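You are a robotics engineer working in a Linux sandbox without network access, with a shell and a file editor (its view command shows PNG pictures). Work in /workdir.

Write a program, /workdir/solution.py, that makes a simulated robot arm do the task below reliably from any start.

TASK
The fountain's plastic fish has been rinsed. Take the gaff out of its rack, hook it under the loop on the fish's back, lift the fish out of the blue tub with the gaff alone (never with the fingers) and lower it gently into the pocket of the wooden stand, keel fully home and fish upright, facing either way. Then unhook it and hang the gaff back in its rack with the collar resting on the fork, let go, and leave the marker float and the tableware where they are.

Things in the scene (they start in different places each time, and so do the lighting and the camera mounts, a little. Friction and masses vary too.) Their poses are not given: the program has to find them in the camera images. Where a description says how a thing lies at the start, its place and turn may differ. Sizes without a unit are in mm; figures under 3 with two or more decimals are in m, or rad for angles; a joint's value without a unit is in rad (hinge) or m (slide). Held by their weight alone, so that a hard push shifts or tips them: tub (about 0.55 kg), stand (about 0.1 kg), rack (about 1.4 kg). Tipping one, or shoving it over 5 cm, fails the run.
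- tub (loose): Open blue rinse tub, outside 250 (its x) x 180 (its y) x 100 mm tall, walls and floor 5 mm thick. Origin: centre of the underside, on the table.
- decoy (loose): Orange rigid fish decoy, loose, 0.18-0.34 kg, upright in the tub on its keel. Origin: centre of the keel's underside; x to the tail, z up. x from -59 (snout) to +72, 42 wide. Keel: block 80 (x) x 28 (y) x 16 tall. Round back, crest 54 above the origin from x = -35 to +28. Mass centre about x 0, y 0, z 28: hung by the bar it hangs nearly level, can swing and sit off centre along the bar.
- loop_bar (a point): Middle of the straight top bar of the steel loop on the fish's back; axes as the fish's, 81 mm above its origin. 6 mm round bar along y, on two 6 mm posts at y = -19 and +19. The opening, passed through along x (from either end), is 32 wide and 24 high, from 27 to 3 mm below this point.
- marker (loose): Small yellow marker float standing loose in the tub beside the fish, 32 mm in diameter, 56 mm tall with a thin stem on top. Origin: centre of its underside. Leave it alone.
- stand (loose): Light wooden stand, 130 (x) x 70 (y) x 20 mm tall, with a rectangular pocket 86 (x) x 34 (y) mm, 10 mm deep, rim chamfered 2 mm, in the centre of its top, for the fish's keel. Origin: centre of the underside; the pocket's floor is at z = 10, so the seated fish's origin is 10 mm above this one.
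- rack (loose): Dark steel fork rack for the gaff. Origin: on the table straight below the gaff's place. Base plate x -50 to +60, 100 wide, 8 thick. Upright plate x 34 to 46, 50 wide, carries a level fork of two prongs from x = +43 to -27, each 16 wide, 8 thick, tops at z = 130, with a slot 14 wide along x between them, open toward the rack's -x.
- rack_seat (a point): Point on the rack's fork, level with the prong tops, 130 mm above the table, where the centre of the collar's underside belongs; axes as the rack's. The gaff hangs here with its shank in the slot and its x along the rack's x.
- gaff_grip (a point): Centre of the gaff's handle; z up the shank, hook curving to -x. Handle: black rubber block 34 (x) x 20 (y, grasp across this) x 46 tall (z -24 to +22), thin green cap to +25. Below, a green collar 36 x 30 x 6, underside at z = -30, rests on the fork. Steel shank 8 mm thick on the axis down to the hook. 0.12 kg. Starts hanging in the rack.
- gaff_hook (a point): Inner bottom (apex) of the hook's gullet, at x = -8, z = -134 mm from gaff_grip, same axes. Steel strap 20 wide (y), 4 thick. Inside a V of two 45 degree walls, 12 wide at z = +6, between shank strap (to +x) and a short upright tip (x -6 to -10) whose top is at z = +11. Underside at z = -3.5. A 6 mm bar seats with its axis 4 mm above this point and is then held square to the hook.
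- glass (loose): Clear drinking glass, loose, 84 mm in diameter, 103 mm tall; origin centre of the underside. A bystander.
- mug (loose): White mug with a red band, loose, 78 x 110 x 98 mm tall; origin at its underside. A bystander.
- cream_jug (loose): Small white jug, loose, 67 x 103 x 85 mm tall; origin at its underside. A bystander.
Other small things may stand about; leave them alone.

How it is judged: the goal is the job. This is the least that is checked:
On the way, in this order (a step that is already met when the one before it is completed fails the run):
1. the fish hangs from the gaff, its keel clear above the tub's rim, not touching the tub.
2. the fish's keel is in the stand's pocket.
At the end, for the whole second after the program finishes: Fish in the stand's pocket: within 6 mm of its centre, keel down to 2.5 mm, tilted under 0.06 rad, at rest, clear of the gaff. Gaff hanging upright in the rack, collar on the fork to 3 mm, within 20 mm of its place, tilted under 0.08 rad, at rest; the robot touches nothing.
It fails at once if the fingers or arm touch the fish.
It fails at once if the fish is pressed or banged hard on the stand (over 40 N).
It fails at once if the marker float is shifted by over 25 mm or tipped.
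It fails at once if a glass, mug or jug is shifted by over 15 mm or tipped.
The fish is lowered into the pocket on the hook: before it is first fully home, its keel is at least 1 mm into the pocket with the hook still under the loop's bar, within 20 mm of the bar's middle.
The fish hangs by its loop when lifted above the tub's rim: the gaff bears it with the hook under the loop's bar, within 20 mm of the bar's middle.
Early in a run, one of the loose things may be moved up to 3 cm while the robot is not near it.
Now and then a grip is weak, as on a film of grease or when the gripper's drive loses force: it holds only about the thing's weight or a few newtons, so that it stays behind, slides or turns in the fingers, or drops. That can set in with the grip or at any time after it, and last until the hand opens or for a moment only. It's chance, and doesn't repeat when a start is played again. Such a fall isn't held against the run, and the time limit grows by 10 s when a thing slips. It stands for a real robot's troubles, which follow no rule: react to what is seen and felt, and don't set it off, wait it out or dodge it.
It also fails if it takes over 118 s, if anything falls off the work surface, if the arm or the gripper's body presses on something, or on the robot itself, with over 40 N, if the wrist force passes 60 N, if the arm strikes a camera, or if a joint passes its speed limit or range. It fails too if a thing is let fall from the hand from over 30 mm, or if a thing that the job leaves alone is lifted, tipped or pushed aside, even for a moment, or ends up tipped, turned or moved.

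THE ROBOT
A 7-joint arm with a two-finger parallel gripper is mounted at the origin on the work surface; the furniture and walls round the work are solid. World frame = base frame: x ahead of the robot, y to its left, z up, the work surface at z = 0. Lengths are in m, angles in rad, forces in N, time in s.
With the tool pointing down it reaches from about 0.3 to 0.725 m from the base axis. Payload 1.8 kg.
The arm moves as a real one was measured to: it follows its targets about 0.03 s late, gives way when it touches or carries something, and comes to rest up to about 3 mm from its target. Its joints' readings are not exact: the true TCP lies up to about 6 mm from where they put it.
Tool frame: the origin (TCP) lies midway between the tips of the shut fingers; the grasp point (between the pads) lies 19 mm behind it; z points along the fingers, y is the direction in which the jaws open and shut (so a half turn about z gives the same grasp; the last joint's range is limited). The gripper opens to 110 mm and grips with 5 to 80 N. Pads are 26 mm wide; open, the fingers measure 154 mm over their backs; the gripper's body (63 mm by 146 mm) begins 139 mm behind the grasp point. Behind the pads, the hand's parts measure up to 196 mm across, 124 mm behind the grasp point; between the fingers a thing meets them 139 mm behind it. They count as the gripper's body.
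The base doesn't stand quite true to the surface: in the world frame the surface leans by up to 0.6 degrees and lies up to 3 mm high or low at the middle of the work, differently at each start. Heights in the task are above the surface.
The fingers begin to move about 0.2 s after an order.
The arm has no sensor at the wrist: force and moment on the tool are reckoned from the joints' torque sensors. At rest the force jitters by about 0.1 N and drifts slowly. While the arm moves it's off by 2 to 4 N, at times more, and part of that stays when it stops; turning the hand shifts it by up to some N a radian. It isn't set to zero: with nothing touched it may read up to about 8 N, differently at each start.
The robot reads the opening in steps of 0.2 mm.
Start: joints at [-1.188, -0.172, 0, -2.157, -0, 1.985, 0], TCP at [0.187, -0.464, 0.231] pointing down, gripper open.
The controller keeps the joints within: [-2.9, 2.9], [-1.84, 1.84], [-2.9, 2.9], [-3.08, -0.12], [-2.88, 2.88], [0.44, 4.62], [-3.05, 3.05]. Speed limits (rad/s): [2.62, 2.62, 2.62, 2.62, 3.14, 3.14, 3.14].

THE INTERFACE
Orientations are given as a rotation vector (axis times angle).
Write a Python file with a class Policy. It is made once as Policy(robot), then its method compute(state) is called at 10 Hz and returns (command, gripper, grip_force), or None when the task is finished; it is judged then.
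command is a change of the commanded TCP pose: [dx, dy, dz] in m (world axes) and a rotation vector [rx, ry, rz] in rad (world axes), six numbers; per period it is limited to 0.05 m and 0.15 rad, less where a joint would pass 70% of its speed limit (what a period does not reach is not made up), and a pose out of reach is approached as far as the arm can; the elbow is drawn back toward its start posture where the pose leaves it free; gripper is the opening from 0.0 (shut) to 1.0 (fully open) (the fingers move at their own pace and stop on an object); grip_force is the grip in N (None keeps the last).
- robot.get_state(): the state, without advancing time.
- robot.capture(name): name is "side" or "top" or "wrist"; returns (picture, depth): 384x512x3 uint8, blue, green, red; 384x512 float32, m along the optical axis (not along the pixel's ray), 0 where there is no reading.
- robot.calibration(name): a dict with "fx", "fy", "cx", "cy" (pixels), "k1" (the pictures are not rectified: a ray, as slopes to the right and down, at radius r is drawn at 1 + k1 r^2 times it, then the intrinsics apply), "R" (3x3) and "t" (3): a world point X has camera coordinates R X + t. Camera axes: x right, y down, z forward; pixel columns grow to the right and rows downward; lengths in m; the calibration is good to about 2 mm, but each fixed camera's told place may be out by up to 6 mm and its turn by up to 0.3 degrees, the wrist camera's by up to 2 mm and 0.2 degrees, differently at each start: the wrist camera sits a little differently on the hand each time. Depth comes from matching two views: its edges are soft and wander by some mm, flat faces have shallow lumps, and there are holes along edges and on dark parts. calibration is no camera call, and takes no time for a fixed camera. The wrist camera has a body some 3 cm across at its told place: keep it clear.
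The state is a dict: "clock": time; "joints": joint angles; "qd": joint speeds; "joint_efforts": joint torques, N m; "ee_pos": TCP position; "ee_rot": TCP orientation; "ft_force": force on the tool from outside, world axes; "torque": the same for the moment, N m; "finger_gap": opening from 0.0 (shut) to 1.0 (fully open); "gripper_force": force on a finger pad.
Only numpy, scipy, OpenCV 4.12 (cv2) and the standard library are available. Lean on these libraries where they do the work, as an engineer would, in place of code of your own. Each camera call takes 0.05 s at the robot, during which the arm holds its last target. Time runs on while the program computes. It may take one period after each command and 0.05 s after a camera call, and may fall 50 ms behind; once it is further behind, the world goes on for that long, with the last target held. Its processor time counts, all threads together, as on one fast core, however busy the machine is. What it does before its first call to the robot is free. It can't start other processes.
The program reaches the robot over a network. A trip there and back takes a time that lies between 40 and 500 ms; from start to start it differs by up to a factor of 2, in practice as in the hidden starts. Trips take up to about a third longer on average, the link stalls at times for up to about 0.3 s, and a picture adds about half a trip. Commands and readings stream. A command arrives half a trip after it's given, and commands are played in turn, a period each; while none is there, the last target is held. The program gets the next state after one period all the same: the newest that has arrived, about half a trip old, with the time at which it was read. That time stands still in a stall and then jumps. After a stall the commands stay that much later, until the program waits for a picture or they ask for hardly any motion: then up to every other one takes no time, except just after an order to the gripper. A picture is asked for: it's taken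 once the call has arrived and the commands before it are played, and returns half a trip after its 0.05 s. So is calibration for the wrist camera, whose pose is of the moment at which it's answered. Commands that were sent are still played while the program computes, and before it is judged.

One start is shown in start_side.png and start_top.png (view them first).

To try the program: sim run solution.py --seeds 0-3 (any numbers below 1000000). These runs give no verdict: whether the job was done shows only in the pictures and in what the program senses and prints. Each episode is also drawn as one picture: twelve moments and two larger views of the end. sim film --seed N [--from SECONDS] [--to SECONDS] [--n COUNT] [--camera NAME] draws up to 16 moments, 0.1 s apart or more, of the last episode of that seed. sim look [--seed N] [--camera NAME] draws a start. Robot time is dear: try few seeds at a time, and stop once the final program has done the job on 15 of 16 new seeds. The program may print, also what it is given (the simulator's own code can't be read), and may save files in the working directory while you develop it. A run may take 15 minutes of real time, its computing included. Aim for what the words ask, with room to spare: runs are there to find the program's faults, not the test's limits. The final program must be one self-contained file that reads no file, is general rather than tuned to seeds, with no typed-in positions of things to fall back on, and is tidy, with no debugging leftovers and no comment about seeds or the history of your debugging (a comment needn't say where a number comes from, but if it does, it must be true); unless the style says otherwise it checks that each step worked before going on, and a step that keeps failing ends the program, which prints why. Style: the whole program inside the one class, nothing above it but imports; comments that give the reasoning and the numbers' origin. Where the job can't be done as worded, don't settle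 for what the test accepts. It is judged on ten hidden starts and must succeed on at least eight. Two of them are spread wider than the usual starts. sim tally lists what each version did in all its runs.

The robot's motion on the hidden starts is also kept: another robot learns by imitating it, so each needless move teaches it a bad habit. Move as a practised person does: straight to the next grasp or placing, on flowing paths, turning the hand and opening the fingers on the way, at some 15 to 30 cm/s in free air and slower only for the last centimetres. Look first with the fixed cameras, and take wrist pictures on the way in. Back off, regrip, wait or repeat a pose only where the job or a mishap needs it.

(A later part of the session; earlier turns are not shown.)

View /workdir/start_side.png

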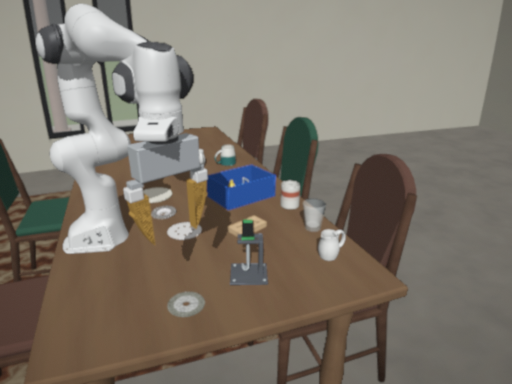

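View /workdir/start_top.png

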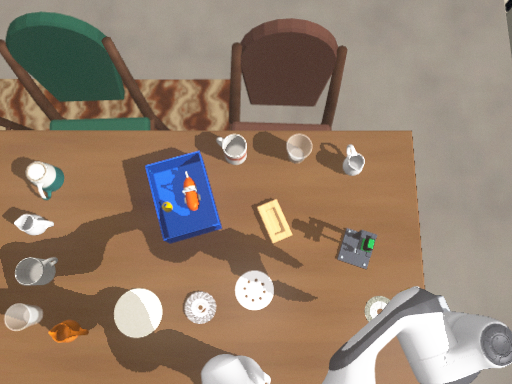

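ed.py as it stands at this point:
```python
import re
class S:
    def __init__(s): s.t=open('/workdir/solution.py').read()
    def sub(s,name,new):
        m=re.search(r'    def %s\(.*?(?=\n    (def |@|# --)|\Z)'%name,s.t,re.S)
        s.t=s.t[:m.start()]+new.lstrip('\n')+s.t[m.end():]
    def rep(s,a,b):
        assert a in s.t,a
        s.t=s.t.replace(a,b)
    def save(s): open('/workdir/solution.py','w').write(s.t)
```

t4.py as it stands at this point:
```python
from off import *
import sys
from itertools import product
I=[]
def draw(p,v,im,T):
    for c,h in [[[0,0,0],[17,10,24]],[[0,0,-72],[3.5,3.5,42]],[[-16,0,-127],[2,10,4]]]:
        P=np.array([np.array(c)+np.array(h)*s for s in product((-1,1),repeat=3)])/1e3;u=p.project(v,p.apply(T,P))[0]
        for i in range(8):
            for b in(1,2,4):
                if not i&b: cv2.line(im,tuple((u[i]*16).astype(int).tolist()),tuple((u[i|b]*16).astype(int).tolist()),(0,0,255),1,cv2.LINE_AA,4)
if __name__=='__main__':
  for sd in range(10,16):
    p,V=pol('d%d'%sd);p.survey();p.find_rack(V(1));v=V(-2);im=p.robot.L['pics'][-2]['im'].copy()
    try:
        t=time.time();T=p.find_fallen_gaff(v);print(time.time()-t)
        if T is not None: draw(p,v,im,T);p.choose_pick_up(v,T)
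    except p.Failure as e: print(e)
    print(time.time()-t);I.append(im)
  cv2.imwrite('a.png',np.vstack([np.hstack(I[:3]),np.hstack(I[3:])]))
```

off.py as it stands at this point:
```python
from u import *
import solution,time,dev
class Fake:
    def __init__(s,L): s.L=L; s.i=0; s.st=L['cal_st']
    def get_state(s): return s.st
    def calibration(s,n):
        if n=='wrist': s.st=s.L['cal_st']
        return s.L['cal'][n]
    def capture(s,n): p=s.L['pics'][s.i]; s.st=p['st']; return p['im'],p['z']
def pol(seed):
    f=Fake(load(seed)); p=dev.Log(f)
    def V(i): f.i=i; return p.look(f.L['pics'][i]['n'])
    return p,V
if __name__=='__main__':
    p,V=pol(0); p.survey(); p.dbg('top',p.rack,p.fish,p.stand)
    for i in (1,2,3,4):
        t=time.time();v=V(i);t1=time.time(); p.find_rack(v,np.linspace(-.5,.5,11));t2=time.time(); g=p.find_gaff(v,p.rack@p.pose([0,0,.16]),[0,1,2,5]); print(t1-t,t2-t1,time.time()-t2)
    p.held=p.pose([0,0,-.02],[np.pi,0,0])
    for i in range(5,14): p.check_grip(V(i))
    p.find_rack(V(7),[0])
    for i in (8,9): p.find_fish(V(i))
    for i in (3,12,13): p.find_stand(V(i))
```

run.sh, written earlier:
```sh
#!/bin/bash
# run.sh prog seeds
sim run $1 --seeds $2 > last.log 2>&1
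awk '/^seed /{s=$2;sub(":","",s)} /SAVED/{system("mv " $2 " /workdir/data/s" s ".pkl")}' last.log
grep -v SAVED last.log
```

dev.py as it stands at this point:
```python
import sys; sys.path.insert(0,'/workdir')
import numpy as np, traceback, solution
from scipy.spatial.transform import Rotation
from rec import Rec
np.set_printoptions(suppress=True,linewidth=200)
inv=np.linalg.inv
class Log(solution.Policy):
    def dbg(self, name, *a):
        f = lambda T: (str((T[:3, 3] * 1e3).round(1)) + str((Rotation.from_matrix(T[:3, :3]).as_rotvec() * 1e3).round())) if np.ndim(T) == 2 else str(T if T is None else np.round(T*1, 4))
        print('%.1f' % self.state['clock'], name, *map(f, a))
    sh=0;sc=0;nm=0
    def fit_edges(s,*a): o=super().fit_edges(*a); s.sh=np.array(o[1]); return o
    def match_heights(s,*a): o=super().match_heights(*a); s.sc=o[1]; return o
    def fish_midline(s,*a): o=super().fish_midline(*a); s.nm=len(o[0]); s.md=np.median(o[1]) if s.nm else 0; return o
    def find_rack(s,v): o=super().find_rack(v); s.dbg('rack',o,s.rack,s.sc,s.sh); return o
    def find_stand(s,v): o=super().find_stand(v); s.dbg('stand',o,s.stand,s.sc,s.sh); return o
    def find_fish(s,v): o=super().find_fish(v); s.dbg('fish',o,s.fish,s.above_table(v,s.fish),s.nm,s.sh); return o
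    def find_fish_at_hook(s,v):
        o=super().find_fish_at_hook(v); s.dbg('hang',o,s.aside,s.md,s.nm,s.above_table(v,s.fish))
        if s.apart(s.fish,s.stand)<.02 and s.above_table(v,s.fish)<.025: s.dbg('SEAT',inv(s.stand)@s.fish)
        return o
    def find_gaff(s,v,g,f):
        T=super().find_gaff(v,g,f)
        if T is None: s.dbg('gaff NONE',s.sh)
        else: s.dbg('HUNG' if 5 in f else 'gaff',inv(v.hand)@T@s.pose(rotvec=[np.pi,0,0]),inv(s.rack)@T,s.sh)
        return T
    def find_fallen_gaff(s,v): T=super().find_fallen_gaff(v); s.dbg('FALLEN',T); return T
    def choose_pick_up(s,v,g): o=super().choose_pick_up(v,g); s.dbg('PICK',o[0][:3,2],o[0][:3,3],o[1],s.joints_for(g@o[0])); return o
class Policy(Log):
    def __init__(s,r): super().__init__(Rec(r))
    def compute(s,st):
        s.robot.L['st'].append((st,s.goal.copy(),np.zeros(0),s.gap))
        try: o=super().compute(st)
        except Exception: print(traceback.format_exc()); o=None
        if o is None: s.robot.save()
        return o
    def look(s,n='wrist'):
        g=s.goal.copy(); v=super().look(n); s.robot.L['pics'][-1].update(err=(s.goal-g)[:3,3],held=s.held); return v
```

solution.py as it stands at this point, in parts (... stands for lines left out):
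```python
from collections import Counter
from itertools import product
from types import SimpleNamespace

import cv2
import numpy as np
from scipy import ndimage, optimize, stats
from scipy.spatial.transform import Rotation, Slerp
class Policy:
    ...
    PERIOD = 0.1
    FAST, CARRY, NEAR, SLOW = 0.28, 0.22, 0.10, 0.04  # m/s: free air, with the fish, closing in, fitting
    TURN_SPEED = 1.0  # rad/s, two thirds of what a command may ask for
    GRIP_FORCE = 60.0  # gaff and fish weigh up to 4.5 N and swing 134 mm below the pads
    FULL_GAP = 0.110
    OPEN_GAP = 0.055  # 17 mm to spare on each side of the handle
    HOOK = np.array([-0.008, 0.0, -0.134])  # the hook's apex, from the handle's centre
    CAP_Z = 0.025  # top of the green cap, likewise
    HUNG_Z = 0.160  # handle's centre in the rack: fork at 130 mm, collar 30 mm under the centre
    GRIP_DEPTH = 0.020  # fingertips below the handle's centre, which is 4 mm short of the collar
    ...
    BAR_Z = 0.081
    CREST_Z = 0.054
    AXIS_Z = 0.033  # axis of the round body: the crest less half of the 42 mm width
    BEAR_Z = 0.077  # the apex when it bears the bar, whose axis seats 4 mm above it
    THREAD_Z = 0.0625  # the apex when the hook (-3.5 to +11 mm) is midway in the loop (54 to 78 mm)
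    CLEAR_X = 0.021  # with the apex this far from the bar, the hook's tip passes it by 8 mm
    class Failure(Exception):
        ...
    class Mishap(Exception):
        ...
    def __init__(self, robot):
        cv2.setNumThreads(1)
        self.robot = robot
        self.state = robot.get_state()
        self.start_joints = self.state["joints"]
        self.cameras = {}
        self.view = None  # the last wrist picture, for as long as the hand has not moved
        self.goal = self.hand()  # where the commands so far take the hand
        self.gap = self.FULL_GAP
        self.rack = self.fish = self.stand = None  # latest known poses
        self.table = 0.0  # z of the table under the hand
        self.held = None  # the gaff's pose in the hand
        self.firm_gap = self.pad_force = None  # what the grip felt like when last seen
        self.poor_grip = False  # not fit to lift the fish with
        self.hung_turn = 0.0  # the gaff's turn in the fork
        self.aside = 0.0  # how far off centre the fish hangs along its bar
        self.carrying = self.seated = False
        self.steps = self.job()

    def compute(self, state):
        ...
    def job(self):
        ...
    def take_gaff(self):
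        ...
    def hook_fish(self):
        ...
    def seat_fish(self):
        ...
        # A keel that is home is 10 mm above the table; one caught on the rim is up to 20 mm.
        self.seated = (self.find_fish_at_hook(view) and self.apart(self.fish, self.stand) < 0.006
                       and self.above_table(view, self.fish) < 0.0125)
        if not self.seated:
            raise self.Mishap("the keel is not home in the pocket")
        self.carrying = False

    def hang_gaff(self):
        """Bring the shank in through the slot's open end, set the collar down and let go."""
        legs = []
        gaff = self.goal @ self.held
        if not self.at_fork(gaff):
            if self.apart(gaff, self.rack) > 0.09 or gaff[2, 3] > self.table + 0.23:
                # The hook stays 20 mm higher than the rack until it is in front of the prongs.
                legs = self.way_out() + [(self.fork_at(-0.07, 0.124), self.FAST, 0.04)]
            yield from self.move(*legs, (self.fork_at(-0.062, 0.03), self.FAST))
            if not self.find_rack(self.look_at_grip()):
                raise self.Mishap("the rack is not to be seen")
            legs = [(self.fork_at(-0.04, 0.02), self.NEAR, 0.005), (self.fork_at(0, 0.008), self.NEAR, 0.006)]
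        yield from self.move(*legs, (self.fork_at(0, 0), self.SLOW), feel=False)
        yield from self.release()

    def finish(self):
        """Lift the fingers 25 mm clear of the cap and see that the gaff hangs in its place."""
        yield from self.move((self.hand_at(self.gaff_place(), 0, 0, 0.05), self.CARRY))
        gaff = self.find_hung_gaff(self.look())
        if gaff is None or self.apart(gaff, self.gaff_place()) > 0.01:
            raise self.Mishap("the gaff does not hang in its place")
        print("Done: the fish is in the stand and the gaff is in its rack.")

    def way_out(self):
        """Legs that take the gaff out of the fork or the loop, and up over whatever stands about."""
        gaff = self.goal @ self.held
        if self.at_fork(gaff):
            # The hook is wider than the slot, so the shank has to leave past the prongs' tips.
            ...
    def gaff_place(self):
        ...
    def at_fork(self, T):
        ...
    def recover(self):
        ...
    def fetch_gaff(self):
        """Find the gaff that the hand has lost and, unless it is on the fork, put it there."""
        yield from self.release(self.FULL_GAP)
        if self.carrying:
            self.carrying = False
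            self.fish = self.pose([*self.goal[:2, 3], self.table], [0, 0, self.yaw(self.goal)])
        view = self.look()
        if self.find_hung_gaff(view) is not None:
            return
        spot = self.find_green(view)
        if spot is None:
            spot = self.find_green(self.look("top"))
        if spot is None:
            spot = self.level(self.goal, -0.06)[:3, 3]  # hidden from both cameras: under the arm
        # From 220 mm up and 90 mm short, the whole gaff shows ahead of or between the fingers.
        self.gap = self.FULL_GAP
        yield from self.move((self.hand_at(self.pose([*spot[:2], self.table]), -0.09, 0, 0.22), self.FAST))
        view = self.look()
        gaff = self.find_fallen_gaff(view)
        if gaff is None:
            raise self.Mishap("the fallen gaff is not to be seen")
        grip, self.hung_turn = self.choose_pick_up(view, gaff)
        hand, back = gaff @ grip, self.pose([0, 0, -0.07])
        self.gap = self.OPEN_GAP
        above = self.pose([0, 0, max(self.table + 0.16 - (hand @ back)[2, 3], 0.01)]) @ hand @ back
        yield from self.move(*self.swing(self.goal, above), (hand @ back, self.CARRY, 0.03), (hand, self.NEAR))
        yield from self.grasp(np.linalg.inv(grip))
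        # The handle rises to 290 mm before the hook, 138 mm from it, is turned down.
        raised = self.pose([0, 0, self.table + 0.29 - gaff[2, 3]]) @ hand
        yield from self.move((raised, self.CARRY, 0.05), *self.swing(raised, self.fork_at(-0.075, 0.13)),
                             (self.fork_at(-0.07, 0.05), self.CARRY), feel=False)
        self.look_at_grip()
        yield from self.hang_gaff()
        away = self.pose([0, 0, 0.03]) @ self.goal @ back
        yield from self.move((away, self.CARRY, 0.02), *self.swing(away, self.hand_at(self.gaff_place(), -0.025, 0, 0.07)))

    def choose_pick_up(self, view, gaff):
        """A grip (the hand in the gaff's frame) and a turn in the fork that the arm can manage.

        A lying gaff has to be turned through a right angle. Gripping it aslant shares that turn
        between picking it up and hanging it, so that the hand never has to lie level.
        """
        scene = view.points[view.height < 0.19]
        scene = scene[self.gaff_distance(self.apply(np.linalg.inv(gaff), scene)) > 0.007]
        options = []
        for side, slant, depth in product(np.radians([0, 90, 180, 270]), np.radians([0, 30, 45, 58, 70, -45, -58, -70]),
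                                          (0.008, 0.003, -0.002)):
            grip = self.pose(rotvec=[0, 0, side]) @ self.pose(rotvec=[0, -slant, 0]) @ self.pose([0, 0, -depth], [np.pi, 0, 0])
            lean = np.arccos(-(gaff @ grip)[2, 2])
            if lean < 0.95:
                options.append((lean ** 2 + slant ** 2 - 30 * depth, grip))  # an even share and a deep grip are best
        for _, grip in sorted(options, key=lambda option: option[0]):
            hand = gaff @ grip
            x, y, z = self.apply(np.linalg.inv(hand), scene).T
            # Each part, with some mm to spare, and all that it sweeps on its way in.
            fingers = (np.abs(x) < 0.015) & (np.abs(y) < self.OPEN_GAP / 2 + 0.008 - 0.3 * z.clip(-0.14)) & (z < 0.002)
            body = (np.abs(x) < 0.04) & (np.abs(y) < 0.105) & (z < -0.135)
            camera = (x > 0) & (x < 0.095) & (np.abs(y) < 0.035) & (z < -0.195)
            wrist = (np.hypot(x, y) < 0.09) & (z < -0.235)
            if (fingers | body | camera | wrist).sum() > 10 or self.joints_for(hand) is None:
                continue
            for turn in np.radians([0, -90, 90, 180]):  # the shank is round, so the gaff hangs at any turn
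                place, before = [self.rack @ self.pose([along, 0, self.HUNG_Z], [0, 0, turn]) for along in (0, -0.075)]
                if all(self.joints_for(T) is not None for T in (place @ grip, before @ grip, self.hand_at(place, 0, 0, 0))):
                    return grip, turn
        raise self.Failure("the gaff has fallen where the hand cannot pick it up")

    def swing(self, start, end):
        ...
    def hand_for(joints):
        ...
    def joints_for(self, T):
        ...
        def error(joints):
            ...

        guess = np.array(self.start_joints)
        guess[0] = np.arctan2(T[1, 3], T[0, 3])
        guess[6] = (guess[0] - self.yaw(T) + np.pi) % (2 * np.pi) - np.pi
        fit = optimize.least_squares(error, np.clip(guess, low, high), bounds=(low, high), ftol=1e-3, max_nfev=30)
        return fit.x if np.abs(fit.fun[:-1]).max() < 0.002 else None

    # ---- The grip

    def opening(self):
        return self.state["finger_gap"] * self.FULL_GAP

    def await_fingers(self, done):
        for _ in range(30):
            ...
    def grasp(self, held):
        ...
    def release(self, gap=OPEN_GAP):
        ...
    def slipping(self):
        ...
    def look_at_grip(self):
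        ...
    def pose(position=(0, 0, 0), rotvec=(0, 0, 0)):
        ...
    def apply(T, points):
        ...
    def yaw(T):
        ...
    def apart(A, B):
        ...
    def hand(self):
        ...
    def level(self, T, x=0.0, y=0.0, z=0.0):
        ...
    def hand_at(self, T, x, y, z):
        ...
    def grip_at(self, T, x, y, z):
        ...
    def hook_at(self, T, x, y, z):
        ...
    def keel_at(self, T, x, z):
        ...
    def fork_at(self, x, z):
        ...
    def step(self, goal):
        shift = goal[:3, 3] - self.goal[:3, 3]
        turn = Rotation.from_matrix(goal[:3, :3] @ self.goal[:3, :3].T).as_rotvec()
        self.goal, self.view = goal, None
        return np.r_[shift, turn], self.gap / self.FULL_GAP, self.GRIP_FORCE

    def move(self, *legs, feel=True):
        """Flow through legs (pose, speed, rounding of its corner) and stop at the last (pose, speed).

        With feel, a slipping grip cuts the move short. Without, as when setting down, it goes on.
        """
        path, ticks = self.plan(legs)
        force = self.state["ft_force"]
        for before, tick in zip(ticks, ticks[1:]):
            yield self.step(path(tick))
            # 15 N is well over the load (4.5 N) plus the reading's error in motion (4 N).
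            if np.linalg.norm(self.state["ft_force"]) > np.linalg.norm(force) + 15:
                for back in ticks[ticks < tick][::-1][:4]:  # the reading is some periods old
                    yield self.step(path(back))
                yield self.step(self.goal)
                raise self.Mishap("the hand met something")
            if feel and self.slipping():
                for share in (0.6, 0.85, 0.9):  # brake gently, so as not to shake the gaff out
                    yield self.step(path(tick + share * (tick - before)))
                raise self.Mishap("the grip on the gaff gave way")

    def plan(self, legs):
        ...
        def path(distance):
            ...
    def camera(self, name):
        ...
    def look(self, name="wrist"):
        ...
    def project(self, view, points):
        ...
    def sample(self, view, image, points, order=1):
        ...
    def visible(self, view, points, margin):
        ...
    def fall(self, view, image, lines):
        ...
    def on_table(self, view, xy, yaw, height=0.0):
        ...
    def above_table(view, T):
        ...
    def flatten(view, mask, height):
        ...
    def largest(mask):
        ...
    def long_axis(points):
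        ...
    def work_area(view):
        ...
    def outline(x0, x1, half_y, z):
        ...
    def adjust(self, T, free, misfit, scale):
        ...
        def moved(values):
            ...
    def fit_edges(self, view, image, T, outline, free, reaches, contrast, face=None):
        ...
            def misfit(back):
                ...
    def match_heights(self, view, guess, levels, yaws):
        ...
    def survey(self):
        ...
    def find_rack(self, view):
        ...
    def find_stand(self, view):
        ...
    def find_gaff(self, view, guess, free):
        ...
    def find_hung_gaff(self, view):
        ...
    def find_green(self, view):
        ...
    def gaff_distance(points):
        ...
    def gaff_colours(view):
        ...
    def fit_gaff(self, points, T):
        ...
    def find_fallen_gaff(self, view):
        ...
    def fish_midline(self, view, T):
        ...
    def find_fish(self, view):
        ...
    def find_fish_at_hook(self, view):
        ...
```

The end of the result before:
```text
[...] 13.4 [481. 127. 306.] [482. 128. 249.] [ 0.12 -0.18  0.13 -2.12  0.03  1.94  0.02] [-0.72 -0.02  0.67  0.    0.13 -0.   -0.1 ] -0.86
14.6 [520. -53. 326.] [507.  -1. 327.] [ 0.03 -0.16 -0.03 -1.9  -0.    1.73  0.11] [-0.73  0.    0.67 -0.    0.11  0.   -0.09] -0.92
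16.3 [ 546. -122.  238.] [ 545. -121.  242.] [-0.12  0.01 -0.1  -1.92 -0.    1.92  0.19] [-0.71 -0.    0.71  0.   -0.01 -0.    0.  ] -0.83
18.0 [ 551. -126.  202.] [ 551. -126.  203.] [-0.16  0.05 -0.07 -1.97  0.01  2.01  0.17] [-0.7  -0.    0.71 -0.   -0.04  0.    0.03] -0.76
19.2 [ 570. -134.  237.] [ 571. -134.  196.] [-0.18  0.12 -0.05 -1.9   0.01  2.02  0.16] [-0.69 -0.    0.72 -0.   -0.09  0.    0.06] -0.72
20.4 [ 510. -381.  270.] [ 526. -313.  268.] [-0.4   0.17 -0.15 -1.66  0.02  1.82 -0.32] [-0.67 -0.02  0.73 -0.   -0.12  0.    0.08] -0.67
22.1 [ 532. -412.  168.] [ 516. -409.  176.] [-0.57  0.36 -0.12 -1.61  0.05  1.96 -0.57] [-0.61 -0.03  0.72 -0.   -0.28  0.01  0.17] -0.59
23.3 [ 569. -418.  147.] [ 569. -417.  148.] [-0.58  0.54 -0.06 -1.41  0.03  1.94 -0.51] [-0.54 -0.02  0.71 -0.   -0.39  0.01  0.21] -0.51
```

```bash
cd /workdir; python3 - <<'E'
from ed import S
s=S()
s.rep("        self.start_joints = self.state[\"joints\"]\n","")
s.rep("from collections import Counter","from collections import Counter, deque")
s.rep("        self.gap = self.FULL_GAP\n        self.rack =","        self.trail = deque(maxlen=20)  # the latest goals, going back further than the link's delay\n        self.gap = self.FULL_GAP\n        self.rack =")
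s.rep("        self.goal, self.view = goal, None\n","        self.goal, self.view = goal, None\n        self.trail.append(goal[:3, 3])\n")
s.rep('''            if feel and self.slipping():
''','''            astray = np.linalg.norm(self.trail - self.state["ee_pos"], axis=1).min() > 0.03
            if astray or feel and self.slipping():
''')
s.rep('self.Mishap("the grip on the gaff gave way")','self.Mishap("the arm cannot follow its path" if astray else "the grip on the gaff gave way")')
a=s.t.index("        grip, self.hung_turn = self.choose");b=s.t.index("    def choose_pick_up")
s.t=s.t[:a]+'''        grip, self.hung_turn = self.choose_pick_up(view, gaff)
        reach, bring, _, leave = self.pick_up_route(gaff, grip, self.hung_turn)
        self.gap = self.OPEN_GAP
        yield from self.move(*reach)
        yield from self.grasp(np.linalg.inv(grip))
        yield from self.move(*bring, feel=False)
        yield from self.enter_fork()
        yield from self.move(*leave)

    def pick_up_route(self, gaff, grip, turn):
        """Legs to a fallen gaff, to the front of the fork, into it, and off to where it is regripped."""
        hand = gaff @ grip
        # The hand leans only low down, where that costs the least reach. The handle rises to
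        # 290 mm so that the hook, 138 mm from it, passes over the rack.
        upright = [self.hand_at(self.pose([*hand[:2, 3], self.table], [0, 0, self.twist(hand)]), 0, 0, z) for z in (0.18, 0.29)]
        over = hand @ self.pose(0.045 * hand[2, :3] * [1, 0, 1])  # upward, but not toward either finger
        high, before, place = [self.level(self.rack @ self.pose([x, 0, self.HUNG_Z + z], [0, 0, turn]))
                               for x, z in ((-0.075, 0.125), (-0.065, 0.03), (0, 0))]
        away = self.pose([0, 0, 0.06]) @ place @ grip
        return (self.swing(self.goal, upright[0]) + [(over, self.CARRY, 0.02), (hand, self.NEAR)],
                [(over, self.NEAR, 0.02), (upright[1], self.CARRY, 0.04), *self.swing(upright[1], high @ grip), (before @ grip, self.CARRY)],
                [(place @ grip, self.NEAR)],
                [(away, self.CARRY, 0.02), *self.swing(away, self.hand_at(place, -0.025, 0, 0.055))])

'''+s.t[b:]
a=s.t.index("            if (fingers | body | camera");b=s.t.index("    # ---- The grip")
s.t=s.t[:a]+'''            if (fingers | body | camera | wrist).sum() > 10:
                continue
            # The shank is round, so the gaff can be hung at any turn and be put straight afterward.
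            travel, turn = min((self.rehearse(sum(self.pick_up_route(gaff, grip, turn), [])) + abs(turn), turn)
                               for turn in np.radians([0, -90, 90, 180]))
            if np.isfinite(travel):
                return grip, turn
        raise self.Failure("the gaff has fallen where the hand cannot pick it up")

    @staticmethod
    def twist(T):
        """The hand's heading with its lean taken out, within half a turn of the arm's, like joint 7."""
        arm = np.arctan2(T[1, 3], T[0, 3])
        return arm + (np.arctan2(T[1, 0] + T[0, 1], T[0, 0] - T[1, 1]) - arm + np.pi) % (2 * np.pi) - np.pi

    def swing(self, start, end):
        """Legs along a straight line that turn the hand the way round which joint 7 allows."""
        def upright(twist):
            return Rotation.from_euler("xz", [np.pi, twist])

        first, last = [np.r_[T[:3, 3], (Rotation.from_matrix(T[:3, :3]) * upright(self.twist(T)).inv()).as_rotvec(), self.twist(T)]
                       for T in (start, end)]
        return [(self.pose(p[:3], (Rotation.from_rotvec(p[3:6]) * upright(p[6])).as_rotvec()), self.FAST, 0.04)
                for p in np.linspace(first, last, 5)[1:]]

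    def rehearse(self, legs):
        """How far the joints would travel along the legs; infinite if one would near its limit.

        The arm is modelled by a Franka's DH table, whose last length is matched to the reported
        TCP, and the controller as making the least joint motion that follows the hand.
        """
        low = [-2.7, -1.6, -1.2, -2.9, -2.7, 0.6, -2.9]  # joint 3 is kept narrow so that the elbow stays up,
        high = [2.7, 1.6, 1.2, -0.7, 2.7, 4.4, 2.9]  # and joint 4 short of full stretch
        joints, start, travel = np.array(self.state["joints"]), self.goal, 0.0
        for end, *_ in legs:
            shift, turn = (end - start)[:3, 3], cv2.Rodrigues(start[:3, :3].T @ end[:3, :3])[0].ravel()
            count = 2 + int(np.linalg.norm(shift) / 0.04 + np.linalg.norm(turn) / 0.2)
            for share in np.linspace(0, 1, count + 1)[1:]:
                T, frames = np.eye(4), []
                for q, a, d, tilt in zip(joints, (0, 0, 0, 0.0825, -0.0825, 0, 0.088),
                                         (0.333, 0, 0.316, 0, 0.384, 0, 0.3483), (0, -1, 1, 1, -1, 1, 1)):
                    c, s, flat = np.cos(q), np.sin(q), 1 - abs(tilt)
                    T = T @ [[c, -s, 0, a], [s * flat, c * flat, -tilt, -tilt * d], [s * tilt, c * tilt, flat, flat * d], [0, 0, 0, 1]]
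                    frames.append(T[:3, 2:])
                axes, origins = np.moveaxis(frames, -1, 0)
                jacobian = np.c_[np.cross(axes, T[:3, 3] - origins), axes].T
                goal = self.pose(share * shift) @ start @ self.pose(rotvec=share * turn)
                error = np.r_[(goal - T)[:3, 3], cv2.Rodrigues(goal[:3, :3] @ T[:3, :3].T)[0].ravel()]
                change = np.linalg.lstsq(jacobian, error, rcond=None)[0]
                joints, travel = joints + change, travel + np.linalg.norm(change)
                if (joints < low).any() or (joints > high).any():
                    return np.inf
            start = end
        return travel

'''+s.t[b:]
s.sub('hang_gaff','''
    def hang_gaff(self):
        gaff = self.goal @ self.held
        if self.at_fork(gaff):
            yield from self.set_gaff_down()
            return
        legs = []
        if self.apart(gaff, self.rack) > 0.09 or gaff[2, 3] > self.table + 0.23:
            # The hook stays 20 mm higher than the rack until it is in front of the prongs.
            legs = self.way_out() + [(self.fork_at(-0.07, 0.124), self.FAST, 0.04)]
        yield from self.move(*legs, (self.fork_at(-0.062, 0.03), self.FAST))
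        yield from self.enter_fork()

    def enter_fork(self):
        """From in front of the prongs, where the whole slot shows, bring the shank in along it."""
        if not self.find_rack(self.look_at_grip()):
            raise self.Mishap("the rack is not to be seen")
        yield from self.set_gaff_down((self.fork_at(-0.04, 0.02), self.NEAR, 0.005), (self.fork_at(0, 0.008), self.NEAR, 0.006))

    def set_gaff_down(self, *legs):
        yield from self.move(*legs, (self.fork_at(0, 0), self.SLOW), feel=False)
        yield from self.release()
''')
s.rep('''        path, ticks = self.plan(legs)
''','''        if np.allclose(legs[-1][0], self.goal):
            return
        path, ticks = self.plan(legs)
''')
s.rep('''the whole gaff shows ahead of or between the fingers.
        self.gap = self.FULL_GAP
''','''the whole gaff shows ahead of or between the fingers.
''')
s.rep("self.firm_gap = self.pad_force = None  #","self.firm_gap = self.pad_force = 0.0  #")
s.save()
E
sed -i 's/,s.joints_for(g@o\[0\])//' dev.py
python3 t4.py | grep -v rack; (cd cases; touch a-hook_fish-11 b-hook_fish-15 c-hook_fish-18); ./run.sh inj.py 40,41,43 | grep -vE ' (stand|hang|fish) [01]'
```

```text
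10.1 FALLEN [ 630.1 -213.4   12.6][ -238.  2222. -1996.]
0.3892402648925781
the gaff has fallen where the hand cannot pick it up
0.6069235801696777
the fallen gaff is caught on the fish
0.49187421798706055
11.7 FALLEN [572.2 108.2  86.4][ 289. 2313. 1141.]
0.45313215255737305
the gaff has fallen where the hand cannot pick it up
0.5467731952667236
the fallen gaff is caught on the fish
0.30213141441345215
17.4 FALLEN [432.1 -95.7  36.8][  866. -1483.   903.]
0.3804666996002197
the gaff has fallen where the hand cannot pick it up
0.5404555797576904
21.9 FALLEN [ 409.2 -234.2   23.5][ 1228.   935. -1332.]
0.4508652687072754
the gaff has fallen where the hand cannot pick it up
0.6114933490753174
seed 40: ran (13.01 s, 0.91 s of it while the program computed)
  peaks (forces smoothed over 0.04 s; joint_speed as a share of its limit): {'wrist_N': 2.89, 'joint_speed': 0.25}
  printed:
    CASE c-hook_fish-18
    3.0 rack 1 [ 414.3 -453.5    2.3][ -5.   9. 243.] 0.3626 [0.55 1.  ]
    3.0 HUNG [28.   1.1 58. ][ -2. -13. -10.] [ -1.6  -0.8 160.6][0. 0. 1.] [1. 1.]
    5.6 gaff [  0.6  -0.3 -18.4][-0. -4.  0.] [ -2.5  -1.  170.5][ 4. -0.  1.] [1. 1.]
    8.2 s: the grip on the gaff gave way
    8.6 s: the gaff is out of the hand
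    9.5 rack 1 [ 417.6 -454.2    1.2][ -2.   6. 239.] 0.438 [0.975 0.5  ]
    9.5 gaff NONE [0.975 0.5  ]
    11.0 FALLEN [499.3 -49.4  16.9][  902. -1379.   784.]
    Stopped: the gaff has fallen where the hand cannot pick it up
seed 41: ran (24.72 s, 1.08 s of it while the program computed)
  peaks (forces smoothed over 0.04 s; joint_speed as a share of its limit): {'wrist_N': 2.96, 'joint_speed': 0.34}
  printed:
    CASE a-hook_fish-11
    3.4 rack 1 [ 477.5 -340.1    7.1][-13.  -1. 213.] 0.4206 [0.55 1.  ]
    3.4 HUNG [26.   7.8 51.2][-12.  -5. -11.] [ -1.3  -0.5 160.2][-0.  0. 15.] [1. 1.]
    6.0 gaff [  0.7   1.2 -20.7][-0.  6.  0.] [ -1.6  -2.8 172.5][12. -2. 16.] [1.    0.975]
    7.9 s: the grip on the gaff gave way
    8.3 s: the gaff is out of the hand
    9.4 rack 1 [ 478.4 -339.4    7.3][-12.  -2. 210.] 0.4902 [0.725 0.5  ]
    9.4 gaff NONE [0.725 0.5  ]
    10.9 FALLEN [ 432.9 -170.9   17.4][-1680.   172.  -139.]
    10.9 PICK [ 0.      0.848  -0.5299] [-0.     -0.0017  0.0011] -1.5708
    20.4 gaff [-0.3  1.2  1.4][-789. -789. 1423.] [-66.3  -1.  188.5][    6.    15. -1571.] [0.6667 1.    ]
    20.4 rack 0 [ 478.4 -339.4    7.3][-12.  -2. 210.] 0.0193 [0.325 0.   ]
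    20.4 s: the rack is not to be seen
    21.2 gaff [-0.4  1.2  1.7][-789. -789. 1423.] [-61.4   0.1 189.6][    8.    11. -1571.] [0.6667 1.    ]
    21.2 rack 0 [ 478.4 -339.4    7.3][-12.  -2. 210.] 0.0445 [0.325 0.   ]
    21.2 s: the rack is not to be seen
    21.9 gaff [-0.3  1.2  1.4][-789. -789. 1423.] [-62.7   0.2 190.5][   10.     9. -1571.] [0.6667 1.    ]
    21.9 rack 0 [ 478.4 -339.4    7.3][-12.  -2. 210.] 0.0477 [0.325 0.   ]
    21.9 s: the rack is not to be seen
    22.6 gaff [-0.3  1.2  1.6][-789. -789. 1423.] [-61.5   0.3 189.4][    8.    11. -1571.] [0.6667 1.    ]
    22.6 rack 0 [ 478.4 -339.4    7.3][-12.  -2. 210.] 0.0458 [0.35 0.  ]
    22.6 s: the rack is not to be seen
    23.2 gaff [-0.3  1.2  1.4][-789. -789. 1423.] [-62.6  -0.1 190.6][    9.    10. -1571.] [0.6667 1.    ]
    23.2 rack 0 [ 478.4 -339.4    7.3][-12.  -2. 210.] 0.0522 [0.35 0.  ]
    23.2 s: the rack is not to be seen
    Stopped: time after time, the rack is not to be seen
seed 43: ran (22.98 s, 1.15 s of it while the program computed)
  peaks (forces smoothed over 0.04 s; joint_speed as a share of its limit): {'wrist_N': 2.88, 'joint_speed': 0.34}
  printed:
    CASE b-hook_fish-15
    3.1 rack 1 [ 342.2 -345.7    3.6][ -7.  -7. 273.] 0.401 [0.55 1.  ]
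    3.1 HUNG [26.5  3.8 53.1][-6.  9. -3.] [  1.2  -0.  160.1][ 0. -0.  6.] [1. 1.]
    5.6 gaff [ -1.    1.1 -20.4][-0.  6. -0.] [  1.   -0.4 172.2][ 8. -6.  8.] [1.    0.975]
    7.9 s: the grip on the gaff gave way
    8.3 s: the gaff is out of the hand
    9.3 rack 0 [ 342.2 -345.7    3.6][ -7.  -7. 273.] 0.2137 [0.5  0.15]
    10.5 FALLEN [ 480.9 -204.1   16. ][1183. 1423. 1285.]
    10.5 PICK [-0.     -0.848  -0.5299] [0.     0.0017 0.0011] 1.5708
    18.9 gaff [-2.4  1.4  1.9][  789.  -789. -1423.] [-66.4  -1.6 186.2][  14.    5. 1569.] [0.7667 1.    ]
    18.9 rack 0 [ 342.2 -345.7    3.6][ -7.  -7. 273.] 0.0531 [0. 0.]
    18.9 s: the rack is not to be seen
    19.6 gaff [-2.4  1.4  1.7][  789.  -789. -1423.] [-62.4  -0.3 190.3][  11.   -2. 1571.] [0.7667 1.    ]
    19.6 rack 0 [ 342.2 -345.7    3.6][ -7.  -7. 273.] 0.029 [0.325 0.1  ]
    19.6 s: the rack is not to be seen
    20.2 gaff [-2.5  1.3  2.2][  789.  -789. -1423.] [-61.9   0.3 189.3][  11.   -1. 1571.] [0.7667 1.    ]
    20.2 rack 0 [ 342.2 -345.7    3.6][ -7.  -7. 273.] 0.0498 [0.35 0.05]
    20.2 s: the rack is not to be seen
    20.9 gaff [-2.5  1.4  1.9][  789.  -789. -1423.] [-62.2   0.2 190. ][  10.   -1. 1570.] [0.7667 1.    ]
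    20.9 rack 0 [ 342.2 -345.7    3.6][ -7.  -7. 273.] 0.05 [0.4  0.05]
    20.9 s: the rack is not to be seen
    21.5 gaff [-2.5  1.4  1.9][  789.  -789. -1423.] [-61.9   0.  189.8][  11.   -1. 1571.] [0.7667 1.    ]
    21.5 rack 0 [ 342.2 -345.7    3.6][ -7.  -7. 273.] 0.0405 [0.35 0.  ]
    21.5 s: the rack is not to be seen
    Stopped: time after time, the rack is not to be seen
seed 40 drawn, picture: /workdir/pics/film_46_40.png
seed 41 drawn, picture: /workdir/pics/film_46_41.png
seed 43 drawn, picture: /workdir/pics/film_46_43.png
3 run
```

```bash
cd /workdir; python3 - <<'E'
from off import *
cv2.imwrite('a.png',np.hstack([load(s)['pics'][-1]['im'] for s in(40,41,43)]))
import sys,re,inspect,textwrap
src=open('solution.py').read().replace("                    return np.inf","                    print('   leg',[l[0] is end for l in legs].index(True),joints.round(2));return np.inf").replace("            if (fingers | body","            print(grip[:3,2].round(2),round(grip[2,0],2),(grip[:3,3]@grip[:3,2]).round(3),fingers.sum(),body.sum(),camera.sum(),wrist.sum())\n            if (fingers | body")
g={};exec(src,g)
for sd,i in((40,-1),('d10',-2),('d14',-2)):
    f=Fake(load(sd));p=g['Policy'](f);p.survey();f.i=1;p.find_rack(p.look());f.i=i;v=p.look();T=p.find_fallen_gaff(v)
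    try:p.choose_pick_up(v,T)
    except Exception as e:print(e)
E
```

View /workdir/a.png

```text
[-0.71 -0.   -0.71] -0.71 0.008 79 20 0 6
[-0.71  0.   -0.71] 0.71 0.008 79 20 0 6
[-0.85 -0.   -0.53] -0.85 0.008 48 20 0 1
[-0.85  0.   -0.53] 0.85 0.008 48 20 0 1
[-0.71 -0.   -0.71] -0.71 0.003 11 19 0 4
[-0.71  0.   -0.71] 0.71 0.003 11 19 0 4
[-0.85 -0.   -0.53] -0.85 0.003 2 20 0 1
[-0.85  0.   -0.53] 0.85 0.003 2 20 0 1
[-0.71 -0.   -0.71] -0.71 -0.002 8 19 0 4
[-0.71  0.   -0.71] 0.71 -0.002 8 19 0 4
[-0.94 -0.   -0.34] -0.94 0.008 16 13 0 0
[-0.94  0.   -0.34] 0.94 0.008 16 13 0 0
[-0.85 -0.   -0.53] -0.85 -0.002 2 20 0 1
[-0.85  0.   -0.53] 0.85 -0.002 2 20 0 1
[-0.94 -0.   -0.34] -0.94 0.003 7 13 0 0
[-0.94  0.   -0.34] 0.94 0.003 7 13 0 0
[-0.94 -0.   -0.34] -0.94 -0.002 7 13 0 0
[-0.94  0.   -0.34] 0.94 -0.002 7 13 0 0
the gaff has fallen where the hand cannot pick it up
[ 0.    0.71 -0.71] 0.71 0.008 276 1959 0 0
[ 0.    0.71 -0.71] -0.71 0.008 276 1959 0 0
[ 0.    0.85 -0.53] 0.85 0.008 221 3 0 0
[ 0.    0.85 -0.53] -0.85 0.008 221 3 0 0
[ 0.    0.71 -0.71] 0.71 0.003 119 1823 0 0
[ 0.    0.71 -0.71] -0.71 0.003 119 1823 0 0
[ 0.    0.85 -0.53] 0.85 0.003 46 2 0 0
[ 0.    0.85 -0.53] -0.85 0.003 46 2 0 0
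[ 0.    0.94 -0.34] 0.94 0.008 177 25 0 0
[ 0.    0.94 -0.34] -0.94 0.008 177 25 0 0
[ 0.    0.71 -0.71] 0.71 -0.002 7 1565 0 0
[ 0.    0.71 -0.71] -0.71 -0.002 7 1565 0 0
[ 0.    0.85 -0.53] 0.85 -0.002 0 2 0 0
   leg 4 [-0.62  1.15  0.12 -0.68  0.37  1.36  0.8 ]
   leg 4 [-0.62  1.15  0.12 -0.68  0.37  1.36  0.8 ]
   leg 4 [-0.62  1.15  0.12 -0.68  0.37  1.36  0.8 ]
   leg 4 [-0.62  1.15  0.12 -0.68  0.37  1.36  0.8 ]
[ 0.    0.85 -0.53] -0.85 -0.002 0 2 0 0
   leg 4 [-0.71  1.16  0.34 -0.69  0.18  1.38 -2.29]
   leg 4 [-0.71  1.16  0.34 -0.69  0.18  1.38 -2.29]
   leg 4 [-0.71  1.16  0.34 -0.69  0.18  1.38 -2.29]
   leg 4 [-0.71  1.16  0.34 -0.69  0.18  1.38 -2.29]
[ 0.    0.94 -0.34] 0.94 0.003 3 24 0 0
[ 0.    0.94 -0.34] -0.94 0.003 3 24 0 0
[ 0.    0.94 -0.34] 0.94 -0.002 0 24 0 0
[ 0.    0.94 -0.34] -0.94 -0.002 0 24 0 0
the gaff has fallen where the hand cannot pick it up
[-0.71 -0.   -0.71] -0.71 0.008 101 1462 3 0
[-0.71  0.   -0.71] 0.71 0.008 101 1462 303 0
[-0.85 -0.   -0.53] -0.85 0.008 76 46 0 0
[-0.85  0.   -0.53] 0.85 0.008 76 46 8 0
[-0.71 -0.   -0.71] -0.71 0.003 26 1459 3 0
[-0.71  0.   -0.71] 0.71 0.003 26 1459 271 0
[-0.85 -0.   -0.53] -0.85 0.003 6 45 0 0
[-0.85  0.   -0.53] 0.85 0.003 6 45 8 0
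[-0.71 -0.   -0.71] -0.71 -0.002 12 1458 3 0
[-0.71  0.   -0.71] 0.71 -0.002 12 1458 188 0
[-0.94 -0.   -0.34] -0.94 0.008 78 49 0 0
[-0.94  0.   -0.34] 0.94 0.008 78 49 2 0
[-0.85 -0.   -0.53] -0.85 -0.002 6 44 0 0
[-0.85  0.   -0.53] 0.85 -0.002 6 44 6 0
[-0.94 -0.   -0.34] -0.94 0.003 41 49 0 0
[-0.94  0.   -0.34] 0.94 0.003 41 49 0 0
[-0.94 -0.   -0.34] -0.94 -0.002 41 48 0 0
[-0.94  0.   -0.34] 0.94 -0.002 41 48 0 0
the gaff has fallen where the hand cannot pick it up
```

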